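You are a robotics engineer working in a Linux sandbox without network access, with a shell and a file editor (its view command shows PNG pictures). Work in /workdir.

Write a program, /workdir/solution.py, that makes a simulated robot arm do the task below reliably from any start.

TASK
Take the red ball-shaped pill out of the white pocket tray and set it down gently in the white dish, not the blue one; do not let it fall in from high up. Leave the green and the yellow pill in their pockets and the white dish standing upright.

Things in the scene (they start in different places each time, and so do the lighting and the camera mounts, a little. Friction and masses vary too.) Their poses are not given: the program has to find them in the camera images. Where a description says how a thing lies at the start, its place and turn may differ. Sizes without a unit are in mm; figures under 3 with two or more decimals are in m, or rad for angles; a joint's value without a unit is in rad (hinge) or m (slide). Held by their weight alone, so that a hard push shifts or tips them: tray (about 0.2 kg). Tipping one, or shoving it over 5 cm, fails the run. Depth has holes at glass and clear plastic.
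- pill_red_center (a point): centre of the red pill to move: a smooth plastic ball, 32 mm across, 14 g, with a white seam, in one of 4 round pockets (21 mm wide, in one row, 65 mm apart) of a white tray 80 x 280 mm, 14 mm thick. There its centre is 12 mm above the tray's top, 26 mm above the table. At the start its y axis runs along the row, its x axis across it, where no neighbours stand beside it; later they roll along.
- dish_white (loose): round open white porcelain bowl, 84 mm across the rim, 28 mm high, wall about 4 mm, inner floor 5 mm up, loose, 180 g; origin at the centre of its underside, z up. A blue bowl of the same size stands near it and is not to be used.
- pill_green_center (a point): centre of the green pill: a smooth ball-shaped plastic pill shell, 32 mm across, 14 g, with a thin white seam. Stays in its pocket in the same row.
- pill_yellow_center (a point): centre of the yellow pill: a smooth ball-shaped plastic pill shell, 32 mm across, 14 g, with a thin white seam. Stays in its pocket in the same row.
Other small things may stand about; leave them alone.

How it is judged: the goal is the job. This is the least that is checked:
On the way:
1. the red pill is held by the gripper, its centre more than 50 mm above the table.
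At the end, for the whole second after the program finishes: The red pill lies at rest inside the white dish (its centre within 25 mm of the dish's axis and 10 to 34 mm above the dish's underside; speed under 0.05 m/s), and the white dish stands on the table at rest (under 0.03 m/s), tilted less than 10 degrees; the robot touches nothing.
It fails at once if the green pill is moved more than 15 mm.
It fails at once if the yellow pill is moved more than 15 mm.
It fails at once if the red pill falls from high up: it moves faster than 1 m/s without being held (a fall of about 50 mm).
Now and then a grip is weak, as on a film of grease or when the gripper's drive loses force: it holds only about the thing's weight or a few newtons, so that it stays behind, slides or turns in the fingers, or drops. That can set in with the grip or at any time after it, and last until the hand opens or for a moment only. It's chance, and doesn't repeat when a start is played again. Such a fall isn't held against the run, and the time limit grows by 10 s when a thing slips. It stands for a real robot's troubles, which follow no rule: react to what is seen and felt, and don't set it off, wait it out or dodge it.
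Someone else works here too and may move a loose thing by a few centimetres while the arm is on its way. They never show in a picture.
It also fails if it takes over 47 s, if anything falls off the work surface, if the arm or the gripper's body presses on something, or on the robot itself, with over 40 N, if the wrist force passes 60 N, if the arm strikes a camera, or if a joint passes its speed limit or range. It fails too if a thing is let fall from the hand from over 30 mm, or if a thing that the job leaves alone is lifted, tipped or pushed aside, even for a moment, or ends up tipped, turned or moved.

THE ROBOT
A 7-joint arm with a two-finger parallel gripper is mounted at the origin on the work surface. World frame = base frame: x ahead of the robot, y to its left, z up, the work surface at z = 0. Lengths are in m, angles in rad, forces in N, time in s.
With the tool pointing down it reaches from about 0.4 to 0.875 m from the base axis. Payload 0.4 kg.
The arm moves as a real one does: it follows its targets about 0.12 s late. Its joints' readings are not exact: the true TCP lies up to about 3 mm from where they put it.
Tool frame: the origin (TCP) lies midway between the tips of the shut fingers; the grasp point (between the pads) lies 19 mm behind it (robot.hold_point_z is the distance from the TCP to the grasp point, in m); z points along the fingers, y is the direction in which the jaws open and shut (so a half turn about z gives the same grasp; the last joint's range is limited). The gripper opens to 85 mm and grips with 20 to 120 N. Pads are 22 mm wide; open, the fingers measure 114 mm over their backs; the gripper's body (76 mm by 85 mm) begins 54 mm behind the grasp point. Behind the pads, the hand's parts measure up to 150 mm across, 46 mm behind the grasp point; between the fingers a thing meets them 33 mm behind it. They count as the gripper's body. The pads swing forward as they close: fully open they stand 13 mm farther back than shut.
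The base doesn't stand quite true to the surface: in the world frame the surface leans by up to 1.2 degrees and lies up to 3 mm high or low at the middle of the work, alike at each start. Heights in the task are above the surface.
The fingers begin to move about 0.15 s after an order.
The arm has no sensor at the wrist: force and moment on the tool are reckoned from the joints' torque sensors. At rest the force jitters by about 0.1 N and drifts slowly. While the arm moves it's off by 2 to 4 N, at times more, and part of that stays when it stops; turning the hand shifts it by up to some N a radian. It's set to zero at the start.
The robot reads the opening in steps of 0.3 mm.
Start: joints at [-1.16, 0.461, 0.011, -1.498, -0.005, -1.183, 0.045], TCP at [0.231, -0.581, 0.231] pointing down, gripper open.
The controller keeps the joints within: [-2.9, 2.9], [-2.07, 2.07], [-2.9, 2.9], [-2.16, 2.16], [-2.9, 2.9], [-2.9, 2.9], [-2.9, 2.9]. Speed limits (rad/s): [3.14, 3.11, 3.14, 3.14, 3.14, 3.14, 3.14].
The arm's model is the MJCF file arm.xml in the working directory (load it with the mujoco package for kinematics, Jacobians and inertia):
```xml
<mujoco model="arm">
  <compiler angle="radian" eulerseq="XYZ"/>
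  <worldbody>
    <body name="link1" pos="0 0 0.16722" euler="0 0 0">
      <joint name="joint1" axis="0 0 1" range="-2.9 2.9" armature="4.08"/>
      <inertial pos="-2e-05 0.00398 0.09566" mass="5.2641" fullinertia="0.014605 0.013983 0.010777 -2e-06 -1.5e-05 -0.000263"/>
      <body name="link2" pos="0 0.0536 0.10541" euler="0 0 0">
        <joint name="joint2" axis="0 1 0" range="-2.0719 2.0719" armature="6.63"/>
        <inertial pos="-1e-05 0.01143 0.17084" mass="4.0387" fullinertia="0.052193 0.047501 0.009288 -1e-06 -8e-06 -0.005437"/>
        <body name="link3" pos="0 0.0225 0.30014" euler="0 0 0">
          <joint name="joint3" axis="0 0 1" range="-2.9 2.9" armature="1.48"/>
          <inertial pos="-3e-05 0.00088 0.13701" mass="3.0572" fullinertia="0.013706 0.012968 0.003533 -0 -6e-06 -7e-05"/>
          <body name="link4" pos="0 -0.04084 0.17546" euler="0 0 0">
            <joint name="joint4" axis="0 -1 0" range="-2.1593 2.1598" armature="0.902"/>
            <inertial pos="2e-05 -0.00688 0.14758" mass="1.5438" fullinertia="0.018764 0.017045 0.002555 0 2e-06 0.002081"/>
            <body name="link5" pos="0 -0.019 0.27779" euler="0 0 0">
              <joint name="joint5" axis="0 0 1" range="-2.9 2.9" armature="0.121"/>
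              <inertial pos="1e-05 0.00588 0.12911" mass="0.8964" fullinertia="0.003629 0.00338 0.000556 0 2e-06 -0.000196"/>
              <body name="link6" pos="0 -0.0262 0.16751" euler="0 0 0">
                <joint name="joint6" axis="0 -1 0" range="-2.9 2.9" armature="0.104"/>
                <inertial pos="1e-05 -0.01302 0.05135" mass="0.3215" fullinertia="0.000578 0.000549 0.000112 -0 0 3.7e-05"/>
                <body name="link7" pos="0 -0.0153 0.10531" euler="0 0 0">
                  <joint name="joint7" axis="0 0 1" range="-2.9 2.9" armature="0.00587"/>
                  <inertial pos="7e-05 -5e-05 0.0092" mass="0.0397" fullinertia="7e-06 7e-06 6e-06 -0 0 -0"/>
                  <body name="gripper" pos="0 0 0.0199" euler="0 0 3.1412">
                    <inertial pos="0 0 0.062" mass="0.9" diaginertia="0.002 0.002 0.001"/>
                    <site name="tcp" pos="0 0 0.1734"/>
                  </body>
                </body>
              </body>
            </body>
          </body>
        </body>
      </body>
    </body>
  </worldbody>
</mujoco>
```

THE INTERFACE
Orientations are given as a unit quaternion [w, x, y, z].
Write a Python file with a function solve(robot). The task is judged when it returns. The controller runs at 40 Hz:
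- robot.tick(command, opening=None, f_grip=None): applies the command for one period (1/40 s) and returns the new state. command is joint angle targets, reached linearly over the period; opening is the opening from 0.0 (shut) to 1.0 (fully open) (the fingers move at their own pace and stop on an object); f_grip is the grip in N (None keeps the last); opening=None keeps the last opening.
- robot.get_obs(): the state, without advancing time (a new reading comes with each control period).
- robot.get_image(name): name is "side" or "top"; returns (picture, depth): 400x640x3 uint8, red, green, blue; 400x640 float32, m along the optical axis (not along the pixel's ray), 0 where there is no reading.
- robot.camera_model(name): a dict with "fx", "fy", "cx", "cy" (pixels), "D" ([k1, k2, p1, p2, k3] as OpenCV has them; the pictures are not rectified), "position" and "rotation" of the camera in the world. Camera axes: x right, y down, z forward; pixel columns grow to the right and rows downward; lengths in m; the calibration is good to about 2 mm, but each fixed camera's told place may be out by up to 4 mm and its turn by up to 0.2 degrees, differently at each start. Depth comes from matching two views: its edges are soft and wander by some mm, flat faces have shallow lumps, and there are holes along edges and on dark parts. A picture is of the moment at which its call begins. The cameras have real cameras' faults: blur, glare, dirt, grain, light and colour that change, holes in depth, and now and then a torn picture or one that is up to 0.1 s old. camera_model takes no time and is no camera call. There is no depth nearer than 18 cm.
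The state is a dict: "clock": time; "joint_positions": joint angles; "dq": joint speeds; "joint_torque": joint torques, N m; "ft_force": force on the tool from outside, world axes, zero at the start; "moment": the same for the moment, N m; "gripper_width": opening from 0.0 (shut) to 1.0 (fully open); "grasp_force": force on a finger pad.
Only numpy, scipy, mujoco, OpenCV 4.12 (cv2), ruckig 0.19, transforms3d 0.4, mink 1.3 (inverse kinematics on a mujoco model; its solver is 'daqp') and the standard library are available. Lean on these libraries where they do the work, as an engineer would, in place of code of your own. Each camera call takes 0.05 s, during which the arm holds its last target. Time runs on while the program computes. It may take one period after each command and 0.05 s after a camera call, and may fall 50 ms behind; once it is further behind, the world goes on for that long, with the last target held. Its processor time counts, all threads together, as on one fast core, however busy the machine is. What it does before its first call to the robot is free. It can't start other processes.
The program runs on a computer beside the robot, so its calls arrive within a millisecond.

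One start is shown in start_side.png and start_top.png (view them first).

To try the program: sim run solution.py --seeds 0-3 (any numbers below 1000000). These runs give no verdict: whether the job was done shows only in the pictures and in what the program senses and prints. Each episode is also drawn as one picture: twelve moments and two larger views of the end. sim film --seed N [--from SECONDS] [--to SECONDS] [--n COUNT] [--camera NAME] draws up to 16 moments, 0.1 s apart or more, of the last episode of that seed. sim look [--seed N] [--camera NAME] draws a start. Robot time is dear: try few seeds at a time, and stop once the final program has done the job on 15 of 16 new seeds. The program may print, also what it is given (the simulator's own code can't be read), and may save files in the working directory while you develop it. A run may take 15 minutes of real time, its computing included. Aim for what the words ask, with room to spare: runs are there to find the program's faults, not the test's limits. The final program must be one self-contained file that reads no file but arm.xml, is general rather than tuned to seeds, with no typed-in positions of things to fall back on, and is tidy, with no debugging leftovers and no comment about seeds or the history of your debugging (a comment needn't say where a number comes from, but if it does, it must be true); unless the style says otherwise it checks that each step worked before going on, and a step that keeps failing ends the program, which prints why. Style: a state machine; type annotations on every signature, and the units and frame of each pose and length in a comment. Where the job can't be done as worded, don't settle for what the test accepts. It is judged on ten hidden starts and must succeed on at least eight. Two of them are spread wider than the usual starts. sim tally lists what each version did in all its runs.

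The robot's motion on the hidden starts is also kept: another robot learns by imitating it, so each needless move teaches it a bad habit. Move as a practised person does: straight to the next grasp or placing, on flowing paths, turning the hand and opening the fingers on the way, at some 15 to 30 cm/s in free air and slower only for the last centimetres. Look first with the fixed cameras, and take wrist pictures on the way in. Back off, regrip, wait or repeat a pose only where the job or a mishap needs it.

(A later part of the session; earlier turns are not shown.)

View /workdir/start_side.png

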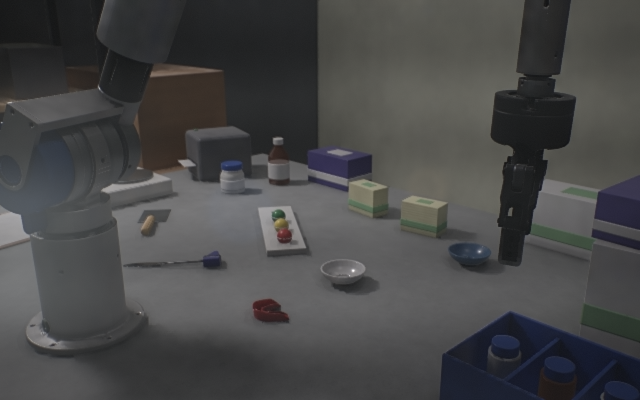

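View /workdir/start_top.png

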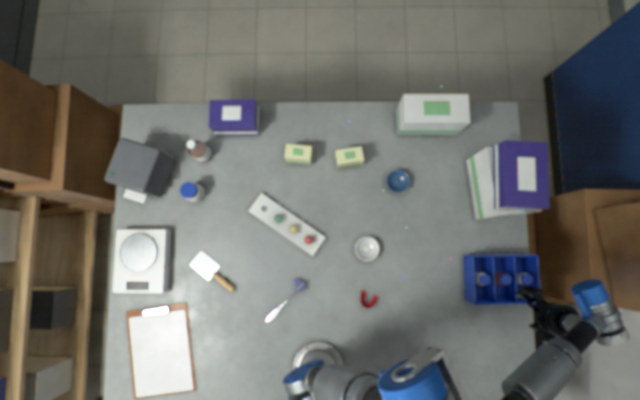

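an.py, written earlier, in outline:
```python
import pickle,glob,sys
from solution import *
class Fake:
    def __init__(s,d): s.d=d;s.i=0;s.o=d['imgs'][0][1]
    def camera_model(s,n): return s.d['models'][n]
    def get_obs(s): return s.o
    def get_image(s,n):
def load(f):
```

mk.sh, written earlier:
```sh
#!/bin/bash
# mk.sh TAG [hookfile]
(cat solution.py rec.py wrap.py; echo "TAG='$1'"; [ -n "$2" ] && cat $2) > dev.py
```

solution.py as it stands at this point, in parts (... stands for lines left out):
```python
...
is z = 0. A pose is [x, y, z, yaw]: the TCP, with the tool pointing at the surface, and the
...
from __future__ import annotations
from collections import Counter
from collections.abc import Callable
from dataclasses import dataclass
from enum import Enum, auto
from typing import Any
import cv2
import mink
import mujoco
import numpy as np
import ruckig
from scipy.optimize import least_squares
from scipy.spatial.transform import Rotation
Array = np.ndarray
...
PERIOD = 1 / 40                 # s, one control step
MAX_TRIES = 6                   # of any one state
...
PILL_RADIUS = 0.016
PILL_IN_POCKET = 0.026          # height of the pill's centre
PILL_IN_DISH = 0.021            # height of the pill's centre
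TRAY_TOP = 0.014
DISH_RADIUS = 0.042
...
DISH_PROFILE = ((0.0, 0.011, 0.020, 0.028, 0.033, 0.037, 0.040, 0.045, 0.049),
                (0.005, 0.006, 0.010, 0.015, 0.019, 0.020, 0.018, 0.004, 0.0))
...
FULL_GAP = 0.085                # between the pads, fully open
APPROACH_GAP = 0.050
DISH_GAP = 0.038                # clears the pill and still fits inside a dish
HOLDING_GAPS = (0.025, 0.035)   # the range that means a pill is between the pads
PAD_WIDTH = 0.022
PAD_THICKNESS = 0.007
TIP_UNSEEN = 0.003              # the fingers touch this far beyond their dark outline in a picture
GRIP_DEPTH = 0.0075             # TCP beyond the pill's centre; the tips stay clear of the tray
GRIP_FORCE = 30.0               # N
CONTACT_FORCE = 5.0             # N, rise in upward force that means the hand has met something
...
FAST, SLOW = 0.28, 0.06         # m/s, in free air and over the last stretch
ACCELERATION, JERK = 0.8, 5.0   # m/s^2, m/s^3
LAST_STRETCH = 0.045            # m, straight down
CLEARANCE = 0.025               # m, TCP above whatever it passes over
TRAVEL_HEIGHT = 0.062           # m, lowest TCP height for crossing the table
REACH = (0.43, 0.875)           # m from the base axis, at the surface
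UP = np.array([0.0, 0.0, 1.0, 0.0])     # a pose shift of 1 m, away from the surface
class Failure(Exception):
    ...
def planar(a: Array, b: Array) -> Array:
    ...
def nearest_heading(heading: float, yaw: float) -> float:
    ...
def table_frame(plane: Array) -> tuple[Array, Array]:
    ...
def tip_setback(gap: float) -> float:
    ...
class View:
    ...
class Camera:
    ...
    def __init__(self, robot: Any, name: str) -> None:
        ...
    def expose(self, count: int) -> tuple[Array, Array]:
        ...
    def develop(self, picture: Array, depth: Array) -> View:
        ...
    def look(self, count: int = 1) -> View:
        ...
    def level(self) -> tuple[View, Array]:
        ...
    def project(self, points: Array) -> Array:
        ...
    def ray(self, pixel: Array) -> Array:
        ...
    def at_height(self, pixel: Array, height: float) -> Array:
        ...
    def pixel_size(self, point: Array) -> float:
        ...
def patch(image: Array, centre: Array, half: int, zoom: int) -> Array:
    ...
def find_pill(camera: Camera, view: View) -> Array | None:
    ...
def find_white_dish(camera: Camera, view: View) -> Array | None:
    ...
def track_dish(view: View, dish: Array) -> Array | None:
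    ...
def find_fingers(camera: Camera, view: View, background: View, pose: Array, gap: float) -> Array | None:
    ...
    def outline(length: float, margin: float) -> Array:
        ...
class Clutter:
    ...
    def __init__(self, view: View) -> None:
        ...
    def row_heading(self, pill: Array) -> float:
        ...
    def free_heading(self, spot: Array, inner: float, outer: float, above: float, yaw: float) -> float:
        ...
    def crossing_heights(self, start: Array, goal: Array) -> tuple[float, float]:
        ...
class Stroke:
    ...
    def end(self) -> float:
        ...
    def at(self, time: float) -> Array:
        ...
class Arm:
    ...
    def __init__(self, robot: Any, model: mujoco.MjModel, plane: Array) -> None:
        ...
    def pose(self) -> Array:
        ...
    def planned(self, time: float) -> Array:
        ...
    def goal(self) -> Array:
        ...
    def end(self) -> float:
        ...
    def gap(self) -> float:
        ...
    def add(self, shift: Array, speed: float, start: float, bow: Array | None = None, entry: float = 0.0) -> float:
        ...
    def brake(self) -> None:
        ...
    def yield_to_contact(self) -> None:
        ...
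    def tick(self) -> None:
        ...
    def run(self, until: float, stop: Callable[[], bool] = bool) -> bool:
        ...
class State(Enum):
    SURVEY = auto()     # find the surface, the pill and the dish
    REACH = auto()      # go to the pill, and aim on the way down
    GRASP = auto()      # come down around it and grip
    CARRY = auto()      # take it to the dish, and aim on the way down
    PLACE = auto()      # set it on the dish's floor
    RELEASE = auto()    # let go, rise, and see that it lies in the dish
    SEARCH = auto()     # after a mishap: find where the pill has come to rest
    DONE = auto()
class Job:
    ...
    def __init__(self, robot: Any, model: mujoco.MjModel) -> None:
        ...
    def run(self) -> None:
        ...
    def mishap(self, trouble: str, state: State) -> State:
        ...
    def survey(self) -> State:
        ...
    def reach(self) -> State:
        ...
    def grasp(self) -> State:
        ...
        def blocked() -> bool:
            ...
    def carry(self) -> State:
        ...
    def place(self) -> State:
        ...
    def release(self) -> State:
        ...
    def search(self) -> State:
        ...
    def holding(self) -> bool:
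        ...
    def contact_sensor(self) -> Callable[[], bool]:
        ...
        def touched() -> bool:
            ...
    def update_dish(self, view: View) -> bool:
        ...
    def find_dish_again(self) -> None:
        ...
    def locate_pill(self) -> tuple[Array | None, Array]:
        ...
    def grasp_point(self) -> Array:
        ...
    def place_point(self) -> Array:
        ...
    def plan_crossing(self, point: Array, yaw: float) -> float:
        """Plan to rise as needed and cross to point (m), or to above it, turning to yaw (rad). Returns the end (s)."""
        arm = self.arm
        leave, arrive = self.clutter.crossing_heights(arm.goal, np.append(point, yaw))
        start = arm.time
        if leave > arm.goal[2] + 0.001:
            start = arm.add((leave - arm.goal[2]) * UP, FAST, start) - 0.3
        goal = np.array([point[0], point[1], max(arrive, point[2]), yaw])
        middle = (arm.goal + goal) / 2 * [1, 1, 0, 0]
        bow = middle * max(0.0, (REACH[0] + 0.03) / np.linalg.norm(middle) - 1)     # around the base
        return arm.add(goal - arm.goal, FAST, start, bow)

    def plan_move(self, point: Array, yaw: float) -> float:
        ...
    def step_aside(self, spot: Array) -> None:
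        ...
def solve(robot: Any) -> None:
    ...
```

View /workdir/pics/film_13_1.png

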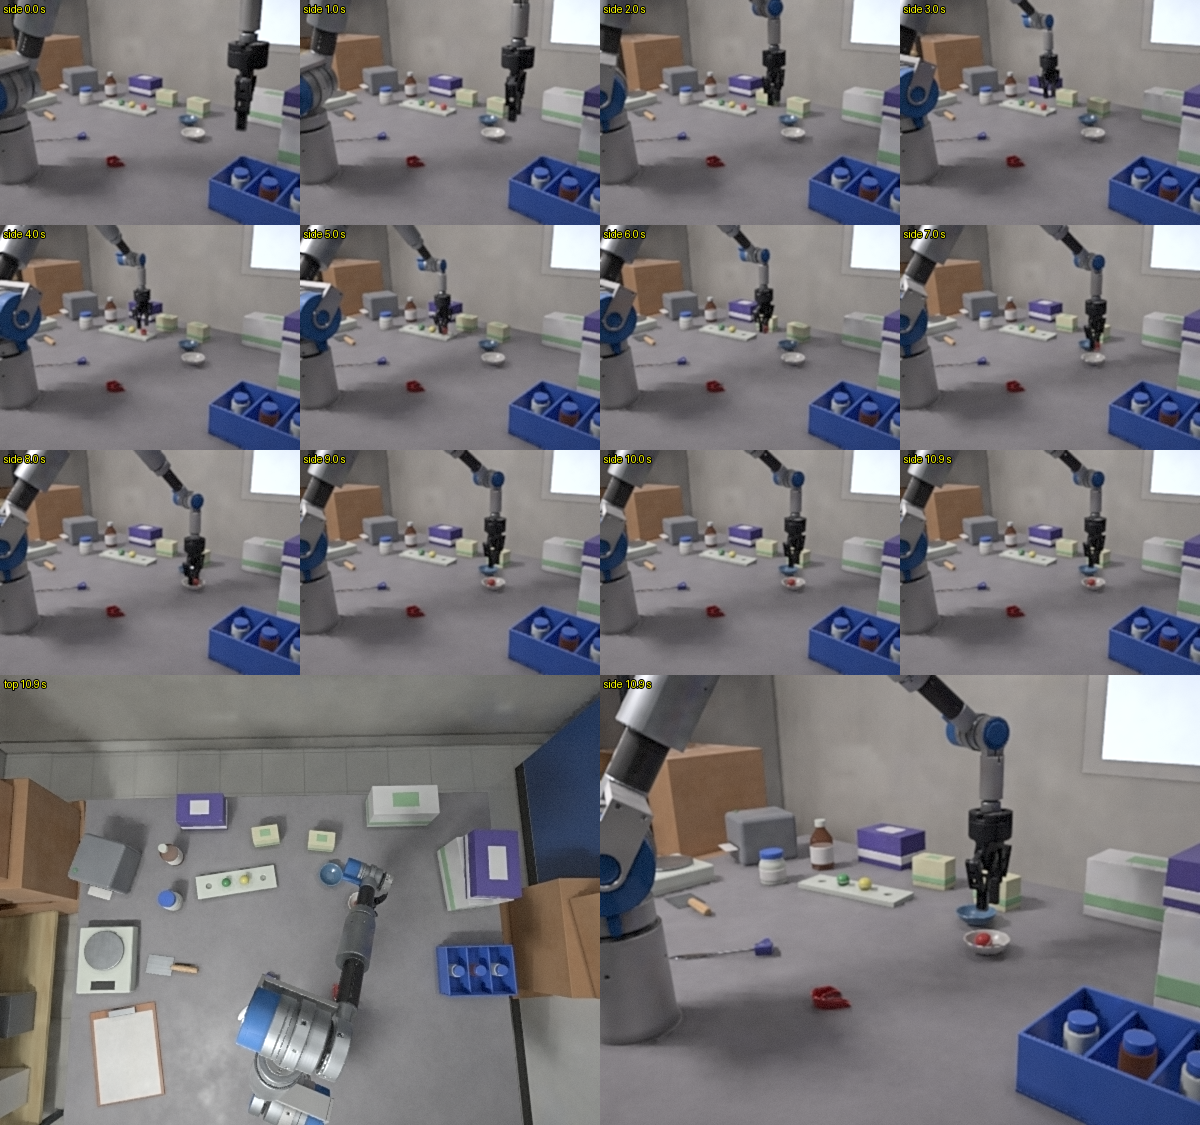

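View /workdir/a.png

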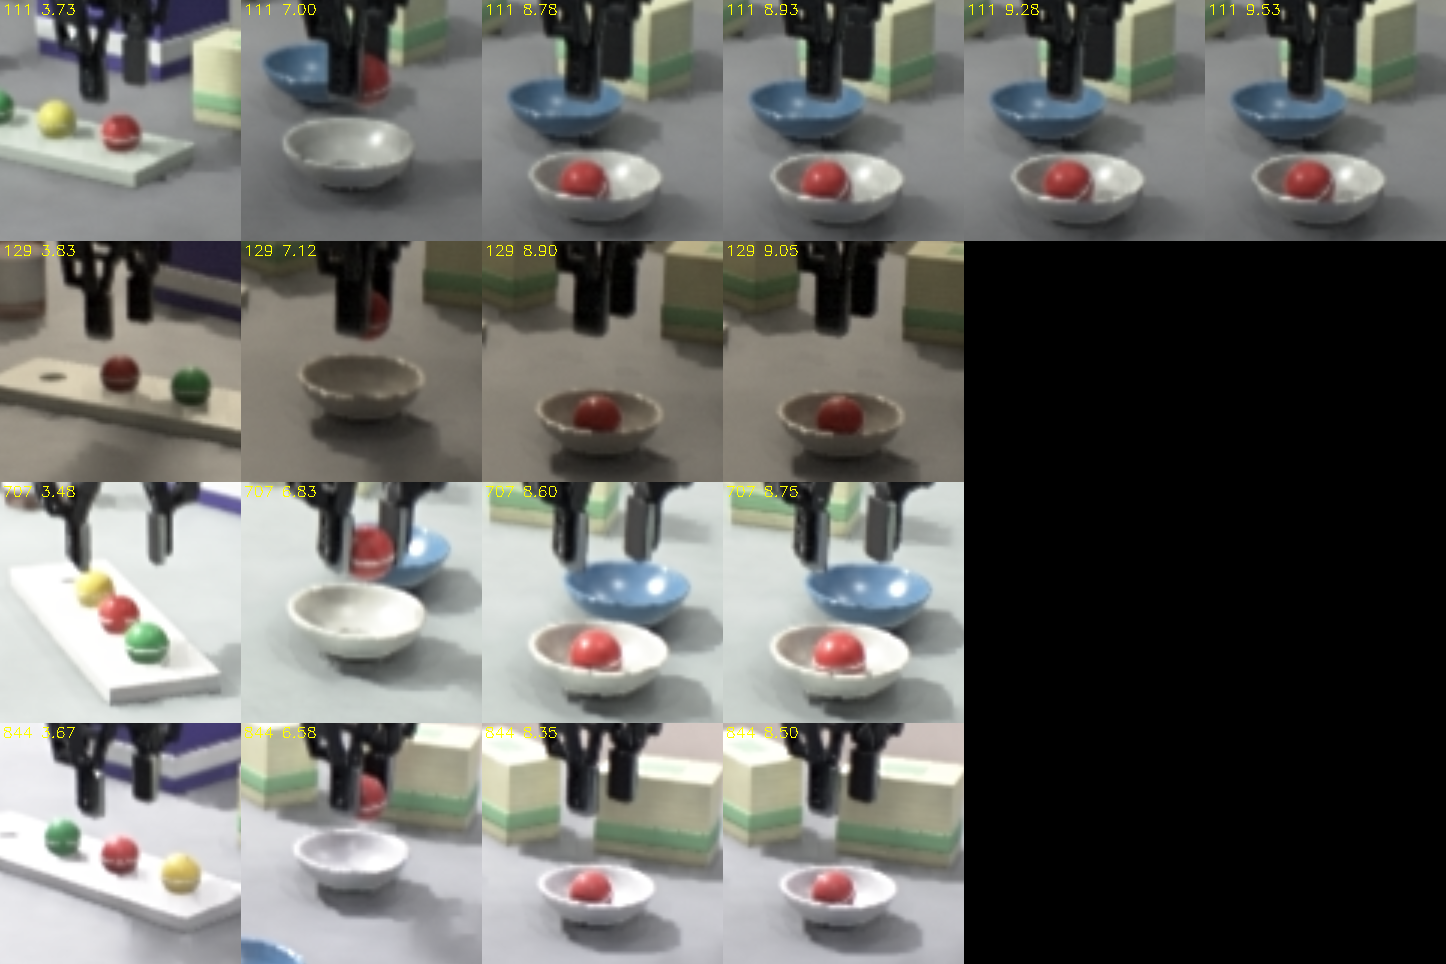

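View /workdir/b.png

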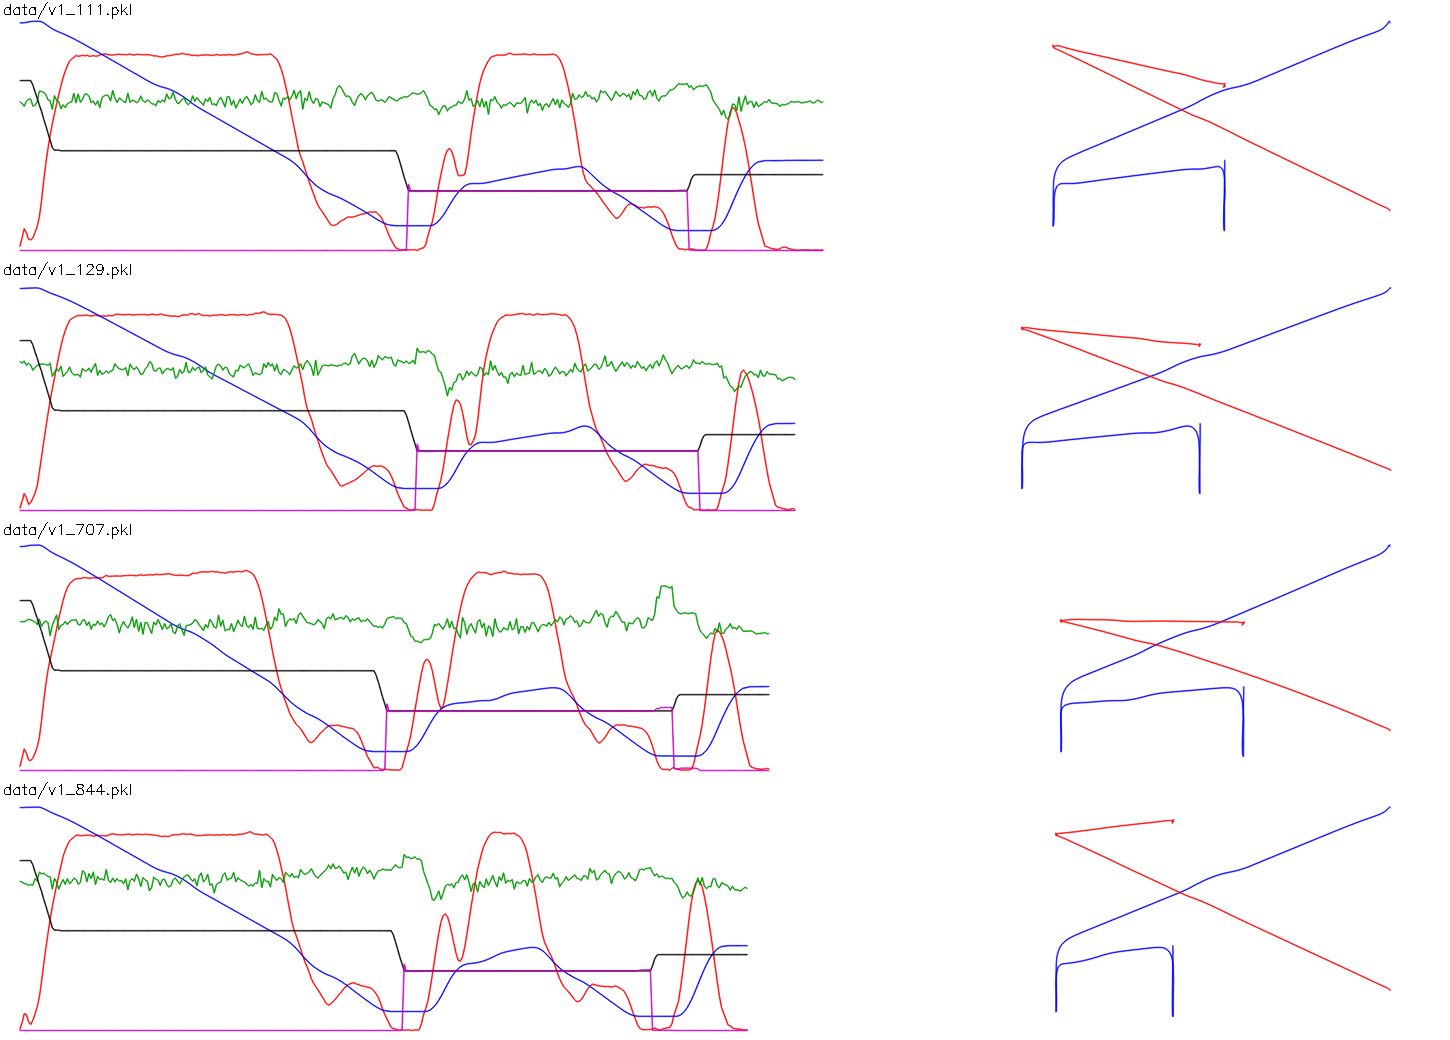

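```bash
cd /workdir; python - <<'E'
s=open('solution.py').read()
s=s.replace('''        leave, arrive = self.clutter.crossing_heights(arm.goal, np.append(point, yaw))
        start = arm.time
        if leave > arm.goal[2] + 0.001:
            start = arm.add((leave - arm.goal[2]) * UP, FAST, start) - 0.3
''','''        leave, arrive = self.clutter.crossing_heights(arm.goal[:3], point)
        start = arm.time
        if leave > arm.goal[2] + 0.005:
            start = arm.add((leave + 0.012 - arm.goal[2]) * UP, FAST, start) - 0.45     # room to round the corner
''')
open('solution.py','w').write(s)
E
cat > hook1.py <<'E'
def hook(r):
    key=int(abs(r.models['top']['position'][0])*1e6%1000)
    delay=DELAYS[key%len(DELAYS)] if isinstance(DELAYS,list) else DELAYS.get('%03d'%key,1.0)
    print('drop delay',delay)
    tick=r.tick;st={'t':None}
    def t(c,opening=None,f_grip=None):
        o=r.get_obs()
        if st['t'] is None and o['grasp_force']>20: st['t']=o['clock']+delay
        if st['t'] is not None and st['t']<o['clock']<st['t']+(.45 if delay<.2 else .15) and opening==0: opening=.395
        return tick(c,opening=opening,f_grip=f_grip)
    r.tick=t
E
(cat hook1.py; echo "DELAYS={'707':0.05,'111':0.45,'844':0.9,'129':1.3}") > h.py; ./mk.sh d1 h.py; sim run dev.py --seeds 0-3
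```

```text
seed 0: ran (13.95 s)
  peaks (forces smoothed over 0.04 s; joint_speed as a share of its limit): {'wrist_N': 6.33, 'joint_speed': 0.29}
  printed:
    drop delay 0.05
      0.20 survey->REACH pill [499.6  79.3  26. ] dish [ 493.7 -287.1] aim [0. 0. 0.] err [0. 0. 0.] gap 85.0 f 0
      3.52 reach->GRASP pill [499.6  79.3  26. ] dish [ 493.7 -287.1] aim [ 0.7 -0.3  0.7] err [-0.  -0.1 41.8] gap 49.9 f 0
      4.47 grasp->CARRY pill [499.6  79.3  26. ] dish [ 493.8 -285.8] aim [ 0.7 -0.3  0.7] err [-0.2  0.1 -0.2] gap 29.8 f 33
    5.2 s: the pill slipped out of the fingers
      5.20 carry->SEARCH pill [499.6  79.3  26. ] dish [ 493.8 -285.8] aim [ 0.7 -0.3  0.7] err [  5.8 337.8  61.1] gap 24.1 f 0
      6.17 search->REACH pill [499.6  79.3  26. ] dish [ 494.2 -285.4] aim [ 0.7 -0.3  0.7] err [0.8 0.9 1.7] gap 37.9 f 0
      7.38 reach->GRASP pill [499.6  79.3  26. ] dish [ 494.2 -285.4] aim [ 0.7 -0.3  0.7] err [ 1.3 -0.7 41.5] gap 49.9 f 0
      8.32 grasp->CARRY pill [499.6  79.3  26. ] dish [ 494.3 -287.3] aim [ 0.7 -0.3  0.7] err [-0.2  0.1 -0.3] gap 29.8 f 33
      10.62 carry->PLACE pill [499.6  79.3  26. ] dish [ 493.7 -286.9] aim [ 0.7 -0.3  0.7] err [ 1.6  0.2 42.7] gap 29.8 f 30
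      11.38 place->RELEASE pill [499.6  79.3  26. ] dish [ 493.7 -286.9] aim [ 0.7 -0.3  0.7] err [0.  0.  0.3] gap 29.8 f 31
      12.65 release->DONE pill [499.6  79.3  26. ] dish [ 496.  -287.4] aim [ 0.7 -0.3  0.7] err [-0.6 -0.2 -0.5] gap 37.9 f 0
    The red pill lies in the white dish.
    saved d1 707
seed 1: ran (15.95 s)
  peaks (forces smoothed over 0.04 s; joint_speed as a share of its limit): {'wrist_N': 10.05, 'joint_speed': 0.23}
  printed:
    drop delay 0.45
      0.20 survey->REACH pill [633.6  94.8  26. ] dish [ 535.8 -247.1] aim [0. 0. 0.] err [0. 0. 0.] gap 85.0 f 0
      3.77 reach->GRASP pill [633.6  94.8  26. ] dish [ 535.8 -247.1] aim [ 3.6 -1.2  5.9] err [-4.1  0.5 36.4] gap 49.9 f 0
      4.72 grasp->CARRY pill [633.6  94.8  26. ] dish [ 537.  -247.4] aim [ 3.6 -1.2  5.9] err [0.7 1.3 0.3] gap 29.8 f 33
    5.5 s: the pill slipped out of the fingers
      5.55 carry->SEARCH pill [633.6  94.8  26. ] dish [ 537.  -247.4] aim [ 3.6 -1.2  5.9] err [ 81.3 284.1  59.1] gap 24.1 f 0
      8.72 search->REACH pill [ 416.6 -171.    16. ] dish [ 533.1 -247. ] aim [ 3.6 -1.2  5.9] err [0.1 0.2 0.1] gap 37.9 f 0
      10.18 reach->GRASP pill [ 416.6 -171.    16. ] dish [ 533.1 -247. ] aim [ 3.8 -0.9  5.6] err [ 1.2 -0.5 44. ] gap 49.9 f 0
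      11.12 grasp->CARRY pill [ 416.6 -171.    16. ] dish [ 538.5 -245.6] aim [ 3.8 -0.9  5.6] err [-0.2  0.  -0.2] gap 29.8 f 33
      12.65 carry->PLACE pill [ 416.6 -171.    16. ] dish [ 534.1 -246.2] aim [ 3.8 -0.9  5.6] err [ 3.6  1.3 41.8] gap 29.8 f 30
      13.38 place->RELEASE pill [ 416.6 -171.    16. ] dish [ 534.1 -246.2] aim [ 3.8 -0.9  5.6] err [0. 0. 0.] gap 29.8 f 32
      14.65 release->DONE pill [ 416.6 -171.    16. ] dish [ 535.6 -245.2] aim [ 3.8 -0.9  5.6] err [-0.4 -0.1 -0.3] gap 37.9 f 0
    The red pill lies in the white dish.
    saved d1 111
seed 2: stopped at 26.67 s: the program stopped with an error, or used up its computing time (26.67 s)
  peaks (forces smoothed over 0.04 s; joint_speed as a share of its limit): {'wrist_N': 3.7, 'joint_speed': 0.27}; upsets: ['dish_white was moved 19 mm at 2.4 s']
  printed:
    numpy/_core/fromnumeric.py:3860: RuntimeWarning: Mean of empty slice.
      return _methods._mean(a, axis=axis, dtype=dtype,
    numpy/_core/_methods.py:144: RuntimeWarning: invalid value encountered in divide
      ret = ret.dtype.type(ret / rcount)
    Traceback (most recent call last):
      File "/workdir/dev.py", line 754, in solve
        finally: r.save(TAG)
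                 ~~~~~~^^^^^
      File "/workdir/dev.py", line 738, in save
        pickle.dump(dict(log=s.log,imgs=s.imgs,models=s.models,notes=s.notes),open('data/%s_%s.pkl'%(tag,key),'wb'));print('saved',tag,key)
        ~~~~~~~~~~~^^^^^^^^^^^^^^^^^^^^^^^^^^^^^^^^^^^^^^^^^^^^^^^^^^^^^^^^^^^^^^^^^^^^^^^^^^^^^^^^^^^^^^^^^^^^^^^^^
    OSError: [Errno 27] File too large
    drop delay 0.9
      0.20 survey->REACH pill [615.1  89.1  26. ] dish [ 632.8 -134.7] aim [0. 0. 0.] err [0. 0. 0.] gap 85.0 f 0
      3.73 reach->GRASP pill [615.1  89.1  26. ] dish [ 632.8 -134.7] aim [ 1.3 -0.9  0.7] err [-1.6  0.4 41.7] gap 49.9 f 0
      4.67 grasp->CARRY pill [615.1  89.1  26. ] dish [ 648.9 -145.2] aim [ 1.3 -0.9  0.7] err [-0.2  0.6 -0.3] gap 29.8 f 33
    6.0 s: the pill slipped out of the fingers
      5.97 carry->SEARCH pill [615.1  89.1  26. ] dish [ 648.9 -145.2] aim [ 1.3 -0.9  0.7] err [-6.  52.1 71.3] gap 24.1 f 0
      7.25 search->REACH pill [649.1 -35.1  26. ] dish [ 647.5 -142.8] aim [ 1.3 -0.9  0.7] err [0.1 0.3 0. ] gap 37.9 f 0
    8.4 s: the pill has moved
      8.43 reach->SEARCH pill [649.1 -35.1  26. ] dish [ 647.5 -142.8] aim [ 1.1 -1.   0.7] err [ 1.1 -0.6 44.9] gap 49.9 f 0
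      11.78 search->REACH pill [651.7 -35.7  16. ] dish [ 647.  -142.9] aim [ 1.1 -1.   0.7] err [ 0.2 -0.2  0.3] gap 37.9 f 0
      13.60 reach->GRASP pill [651.7 -35.7  16. ] dish [ 647.  -142.9] aim [ 1.  -1.1  0. ] err [-0.9  1.7 43. ] gap 49.9 f 0
      14.55 grasp->CARRY pill [651.7 -35.7  16. ] dish [ 649.2 -145. ] aim [ 1.  -1.1  0. ] err [-0.1  0.  -0.2] gap 29.8 f 33
    15.0 s: the pill slipped out of the fingers
      15.00 carry->SEARCH pill [651.7 -35.7  16. ] dish [ 649.2 -145. ] aim [ 1.  -1.1  0. ] err [ -2.  109.1  15.3] gap 24.8 f 0
      15.95 search->REACH pill [650.  -39.3  26. ] dish [ 646.8 -144.4] aim [ 1.  -1.1  0. ] err [-0.1 -0.2  0.2] gap 37.9 f 0
    16.9 s: the pill has moved
      16.93 reach->SEARCH pill [650.  -39.3  26. ] dish [ 646.8 -144.4] aim [ 0.9 -1.1  0. ] err [ 2.  -2.  44.9] gap 49.9 f 0
      20.38 search->REACH pill [648.7 -35.6  16. ] dish [ 647.6 -143.8] aim [ 0.9 -1.1  0. ] err [ 0.2 -0.2  0.3] gap 37.9 f 0
      22.20 reach->GRASP pill [648.7 -35.6  16. ] dish [ 647.6 -143.8] aim [ 1.  -1.1  0. ] err [-1.   1.5 42. ] gap 49.9 f 0
      23.15 grasp->CARRY pill [648.7 -35.6  16. ] dish [ 648.3 -145.7] aim [ 1.  -1.1  0. ] err [-0.   0.  -0.2] gap 29.8 f 33
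      24.60 carry->PLACE pill [648.7 -35.6  16. ] dish [ 647.4 -143.3] aim [ 1.  -1.1  0. ] err [ 2.8 -2.5 42.1] gap 29.8 f 30
      25.35 place->RELEASE pill [648.7 -35.6  16. ] dish [ 647.4 -143.3] aim [ 1.  -1.1  0. ] err [-0.2 -0.4  0.1] gap 29.8 f 31
      26.68 release->DONE pill [648.7 -35.6  16. ] dish [ 649.  -143.2] aim [ 1.  -1.1  0. ] err [-0.2  0.1  0.2] gap 37.9 f 0
    The red pill lies in the white dish.
seed 3: ran (24.17 s)
  peaks (forces smoothed over 0.04 s; joint_speed as a share of its limit): {'wrist_N': 3.49, 'joint_speed': 0.44}; upsets: ['dish_white was moved 25 mm at 1.5 s']
  printed:
    drop delay 1.3
      0.20 survey->REACH pill [580.7 156.4  26. ] dish [ 552.3 -219.7] aim [0. 0. 0.] err [0. 0. 0.] gap 85.0 f 0
      3.88 reach->GRASP pill [580.7 156.4  26. ] dish [ 552.3 -219.7] aim [0.8 0.7 3.8] err [-1.1 -1.5 38.7] gap 49.9 f 0
      4.83 grasp->CARRY pill [580.7 156.4  26. ] dish [ 538.9 -198.9] aim [0.8 0.7 3.8] err [-0.2  0.1 -0.3] gap 29.8 f 33
    6.5 s: the pill slipped out of the fingers
      6.50 carry->SEARCH pill [580.7 156.4  26. ] dish [ 538.9 -198.9] aim [0.8 0.7 3.8] err [ 7.2 65.5 66.8] gap 24.1 f 0
      7.50 search->REACH pill [ 554.9 -133.3   26. ] dish [ 539.3 -200.3] aim [0.8 0.7 3.8] err [0.2 0.6 0.2] gap 37.9 f 0
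    8.6 s: the pill has moved
      8.62 reach->SEARCH pill [ 554.9 -133.3   26. ] dish [ 539.3 -200.3] aim [1.  0.1 2.6] err [ 1.  -3.  42.1] gap 49.9 f 0
      11.47 search->REACH pill [ 556.  -134.3   16. ] dish [ 539.4 -199.9] aim [1.  0.1 2.6] err [ 0.2 -0.1  0.4] gap 37.9 f 0
      13.12 reach->GRASP pill [ 556.  -134.3   16. ] dish [ 539.4 -199.9] aim [0.6 0.6 2.6] err [-0.   0.8 41.4] gap 49.9 f 0
      14.07 grasp->CARRY pill [ 556.  -134.3   16. ] dish [565.6 217.7] aim [0.6 0.6 2.6] err [-0.  -0.1 -0.2] gap 29.8 f 33
    16.4 s: the dish has moved
      16.38 carry->CARRY pill [ 556.  -134.3   16. ] dish [623.4 243.5] aim [0.6 0.6 2.6] err [ 1.2 -0.3 15.5] gap 29.8 f 30
    19.6 s: the dish was not where it had been
      19.55 carry->CARRY pill [ 556.  -134.3   16. ] dish [ 539.6 -198.9] aim [0.6 0.6 2.6] err [0.2 0.9 0.1] gap 29.8 f 30
      20.80 carry->PLACE pill [ 556.  -134.3   16. ] dish [ 539.5 -199.5] aim [0.6 0.6 2.6] err [ 0.8  0.7 41.9] gap 29.8 f 30
      21.55 place->RELEASE pill [ 556.  -134.3   16. ] dish [ 539.5 -199.5] aim [0.6 0.6 2.6] err [-0.4  0.2  0. ] gap 29.8 f 30
      22.88 release->DONE pill [ 556.  -134.3   16. ] dish [ 539.7 -200.3] aim [0.6 0.6 2.6] err [-0.4 -0.3 -0.3] gap 37.9 f 0
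    The red pill lies in the white dish.
    saved d1 129
seed 0 drawn, picture: /workdir/pics/film_17_0.png
seed 1 drawn, picture: /workdir/pics/film_17_1.png
seed 2 drawn, picture: /workdir/pics/film_17_2.png
seed 3 drawn, picture: /workdir/pics/film_17_3.png
4 run
```

View /workdir/pics/film_17_3.png

View /workdir/pics/film_17_2.png

```bash
cd /workdir; rm data/d1_844.pkl; cat > t5.py <<'E'
from an import *
np.set_printoptions(suppress=True,precision=1,linewidth=150)
for k in('111','129'):
    d,r,j=load('data/d1_%s.pkl'%k);c=[]
    while r.i<len(d['imgs']):
        n=d['imgs'][r.i][0];cam=getattr(j,n);v=cam.look();p=find_pill(cam,v)
        j.arm.state=r.o
        if p is None: print('%.2f'%r.o['clock'],n,None);continue
        pts=patch(v.points,p,2,1).reshape(-1,3)
        print('%.2f'%r.o['clock'],n,cam.at_height(p,.016)*1e3,'depth centre',(np.nanmedian(pts,0)+cam.ray(p)*.014)*1e3,'hand',j.arm.pose()[:3]*1e3)
        if n=='top' and len(c)<4:c.append(np.clip(v.colour[100:320,200:480,::-1],0,255))
    cv2.imwrite('c%s.png'%k,np.hstack(c))
E
python t5.py
```

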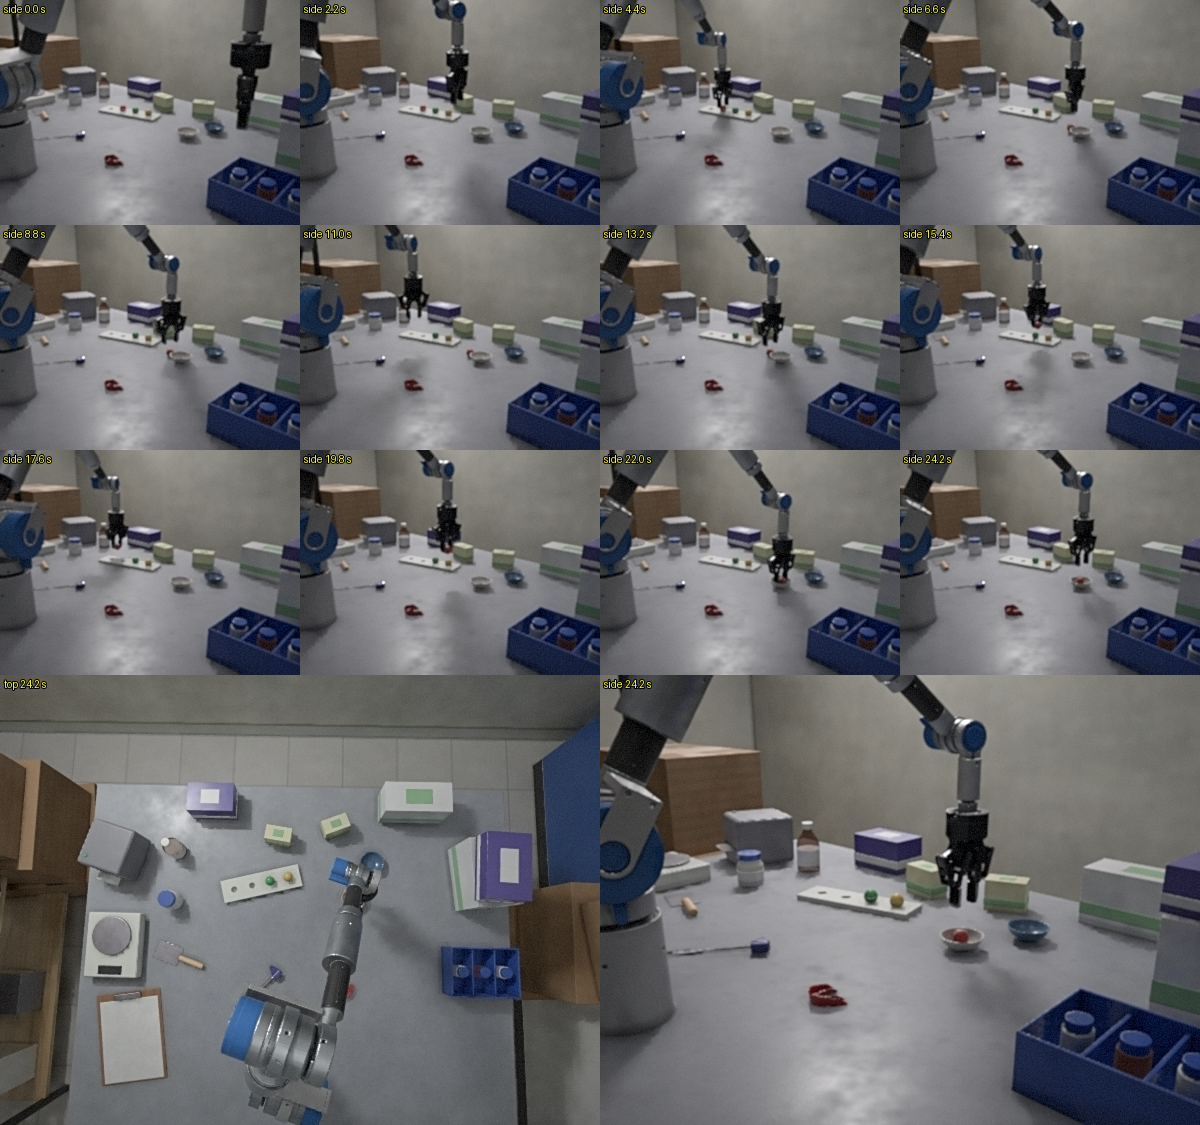

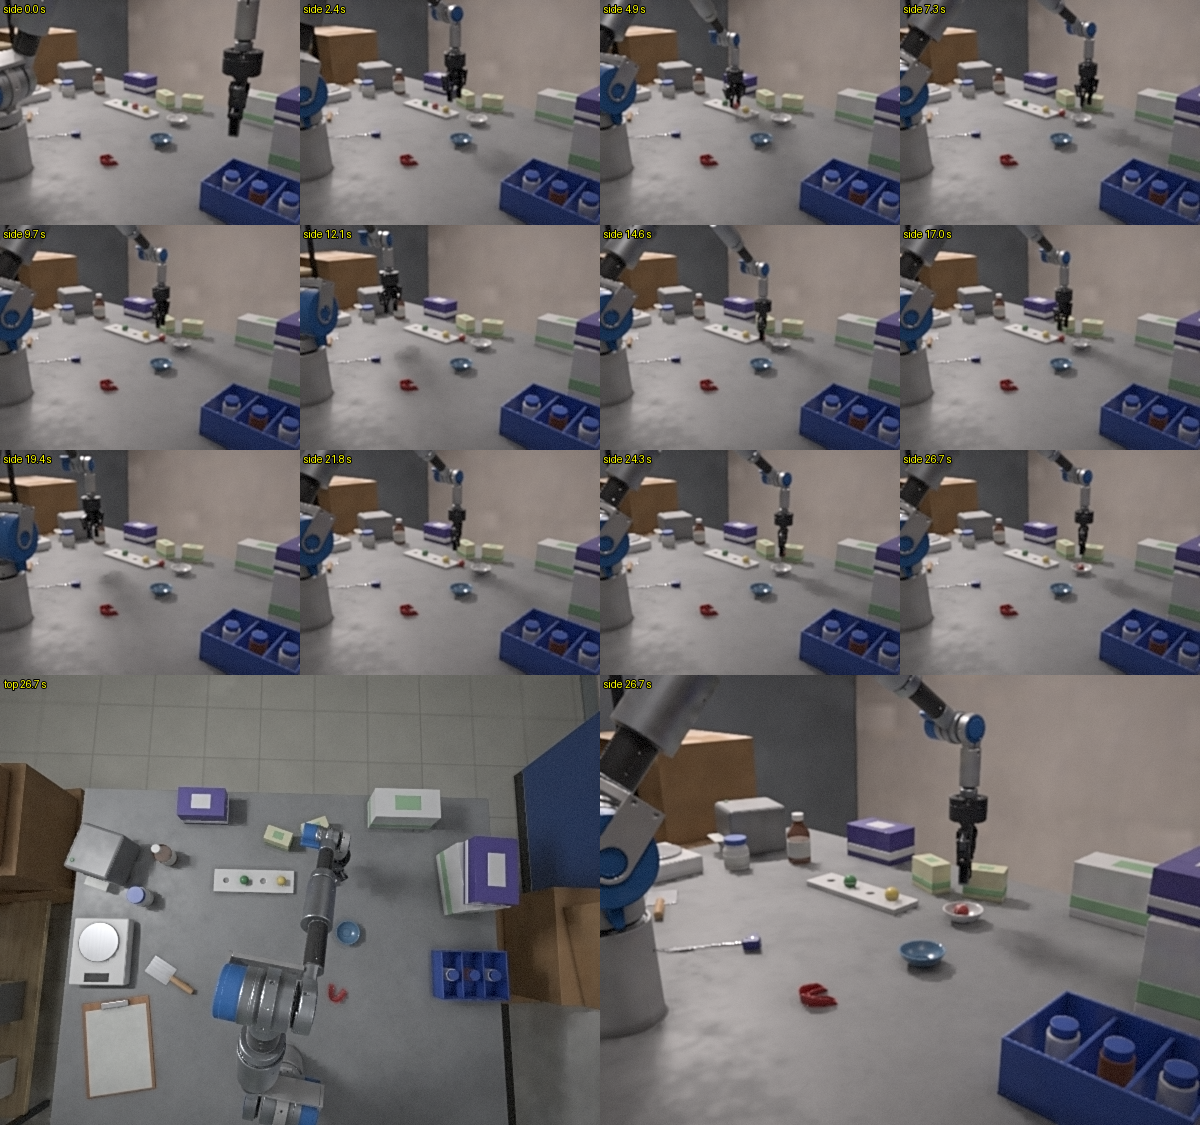

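```text
3.73 side [655.8 116.4  16. ] depth centre [631.8  93.4  26.5] hand [633.1  94.2  60.8]
4.50 top None
6.17 side [ 563.1 -121.7   16. ] depth centre [ 564.3 -120.8   15.7] hand [592.6 -65.2  80.8]
6.22 top [ 557.3 -120.9   16. ] depth centre [ 556.8 -120.7   15.2] hand [592.5 -65.2  80.8]
6.47 side [ 519.4 -137.7   16. ] depth centre [ 518.2 -138.6   15.8] hand [592.4 -65.4  80.6]
6.53 top [ 516.6 -135.5   16. ] depth centre [ 516.5 -135.3   16. ] hand [592.3 -65.4  80.6]
6.78 side [ 488.6 -148.2   16. ] depth centre [ 486.7 -149.8   17.2] hand [592.3 -65.4  80.6]
6.83 top [ 491.2 -145.8   16. ] depth centre [ 490.4 -145.4   16.1] hand [592.3 -65.4  80.6]
7.08 side [ 460.5 -158.    16. ] depth centre [ 459.5 -158.6   16.4] hand [592.3 -65.4  80.6]
7.12 top [ 459.5 -155.6   16. ] depth centre [ 459.8 -155.6   14.6] hand [592.3 -65.4  80.6]
7.38 side [ 441.8 -164.1   16. ] depth centre [ 441.4 -165.    16.6] hand [592.3 -65.4  80.6]
7.42 top [ 440.5 -161.6   16. ] depth centre [ 440.8 -161.4   14.9] hand [592.3 -65.4  80.6]
7.67 side [ 427.5 -168.7   16. ] depth centre [ 425.4 -170.5   17.3] hand [592.3 -65.4  80.6]
7.72 top [ 428.8 -166.2   16. ] depth centre [ 428.8 -166.3   14. ] hand [592.3 -65.4  80.6]
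7.97 side [ 419.3 -172.4   16. ] depth centre [ 417.4 -174.1   16.5] hand [592.3 -65.4  80.6]
8.03 top [ 420.7 -169.1   16. ] depth centre [ 420.6 -168.9   16.7] hand [592.3 -65.4  80.6]
8.28 side [ 415.2 -173.3   16. ] depth centre [ 412.6 -175.9   17.4] hand [592.3 -65.5  80.6]
8.32 top [ 417.6 -170.5   16. ] depth centre [ 417.3 -169.4   14.7] hand [592.3 -65.4  80.6]
8.57 side [ 413.9 -174.4   16. ] depth centre [ 411.3 -175.5   16.6] hand [592.3 -65.4  80.6]
8.62 top [ 416.6 -171.    16. ] depth centre [ 416.4 -170.5   17.8] hand [592.3 -65.4  80.6]
8.68 side [ 414.4 -173.7   16. ] depth centre [ 412.3 -175.2   17.4] hand [592.3 -65.4  80.6]
10.12 side [ 414.  -173.9   16. ] depth centre [ 411.5 -175.5   17.8] hand [ 421.7 -172.4   58.1]
10.90 top None
12.60 side None
14.35 side [ 539.3 -238.4   16. ] depth centre [ 526.3 -247.4   22.7] hand [ 537.7 -247.6   88.1]
14.50 side [ 540.7 -237.3   16. ] depth centre [ 527.2 -247.4   22.8] hand [ 537.3 -247.2   89.5]
3.83 side [603.  180.4  16. ] depth centre [580.  156.8  26.5] hand [580.4 155.6  61. ]
4.60 top None
7.05 side [ 553.1 -137.    16. ] depth centre [ 552.  -137.6   17.6] hand [ 537.8 -213.5   83. ]
7.10 top [ 555.7 -134.5   16. ] depth centre [ 555.5 -134.3   15.6] hand [ 537.8 -213.5   82.6]
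7.35 side [ 552.7 -137.9   16. ] depth centre [ 550.9 -138.2   17.7] hand [ 537.9 -213.7   81.9]
7.40 top [ 556.2 -134.2   16. ] depth centre [ 556.1 -134.4   14. ] hand [ 538.  -213.7   81.9]
7.45 side [ 553.3 -137.6   16. ] depth centre [ 552.7 -137.4   17.1] hand [ 538.  -213.8   81.8]
8.57 side [ 552.7 -138.1   16. ] depth centre [ 550.2 -139.    18.1] hand [ 556.6 -135.6   64.4]
9.18 side [ 554.  -136.8   16. ] depth centre [ 553.7 -136.3   17.2] hand [ 553.  -132.    58.2]
9.22 top None
11.03 side [ 553.2 -137.4   16. ] depth centre [ 553.1 -135.8   17.3] hand [488.1 109.2 120.4]
11.07 top [ 555.8 -134.2   16. ] depth centre [ 556.  -134.3   13.4] hand [488.1 109.2 120.4]
11.32 side [ 553.4 -137.3   16. ] depth centre [ 553.8 -136.1   16.8] hand [488.1 109.2 120.4]
11.38 top [ 556.  -134.3   16. ] depth centre [ 556.9 -132.8   12.5] hand [488.  109.2 120.4]
11.43 side [ 553.5 -137.3   16. ] depth centre [ 551.1 -139.5   18.4] hand [488.  109.2 120.4]
13.07 side [ 553.2 -137.7   16. ] depth centre [ 550.9 -139.4   18.3] hand [ 556.7 -132.8   52.4]
13.85 top None
16.32 side None
17.43 side None
19.45 top None
19.50 top None
20.75 side None
22.52 side [ 551.2 -186.8   16. ] depth centre [ 537.2 -197.3   23.2] hand [ 539.9 -199.5   84.4]
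22.70 side [ 550.7 -187.8   16. ] depth centre [ 538.7 -196.5   21.6] hand [ 539.5 -199.2   85.9]
[ WARN:0@0.662] global loadsave.cpp:1063 imwrite_ Unsupported depth image for selected encoder is fallbacked to CV_8U.
```

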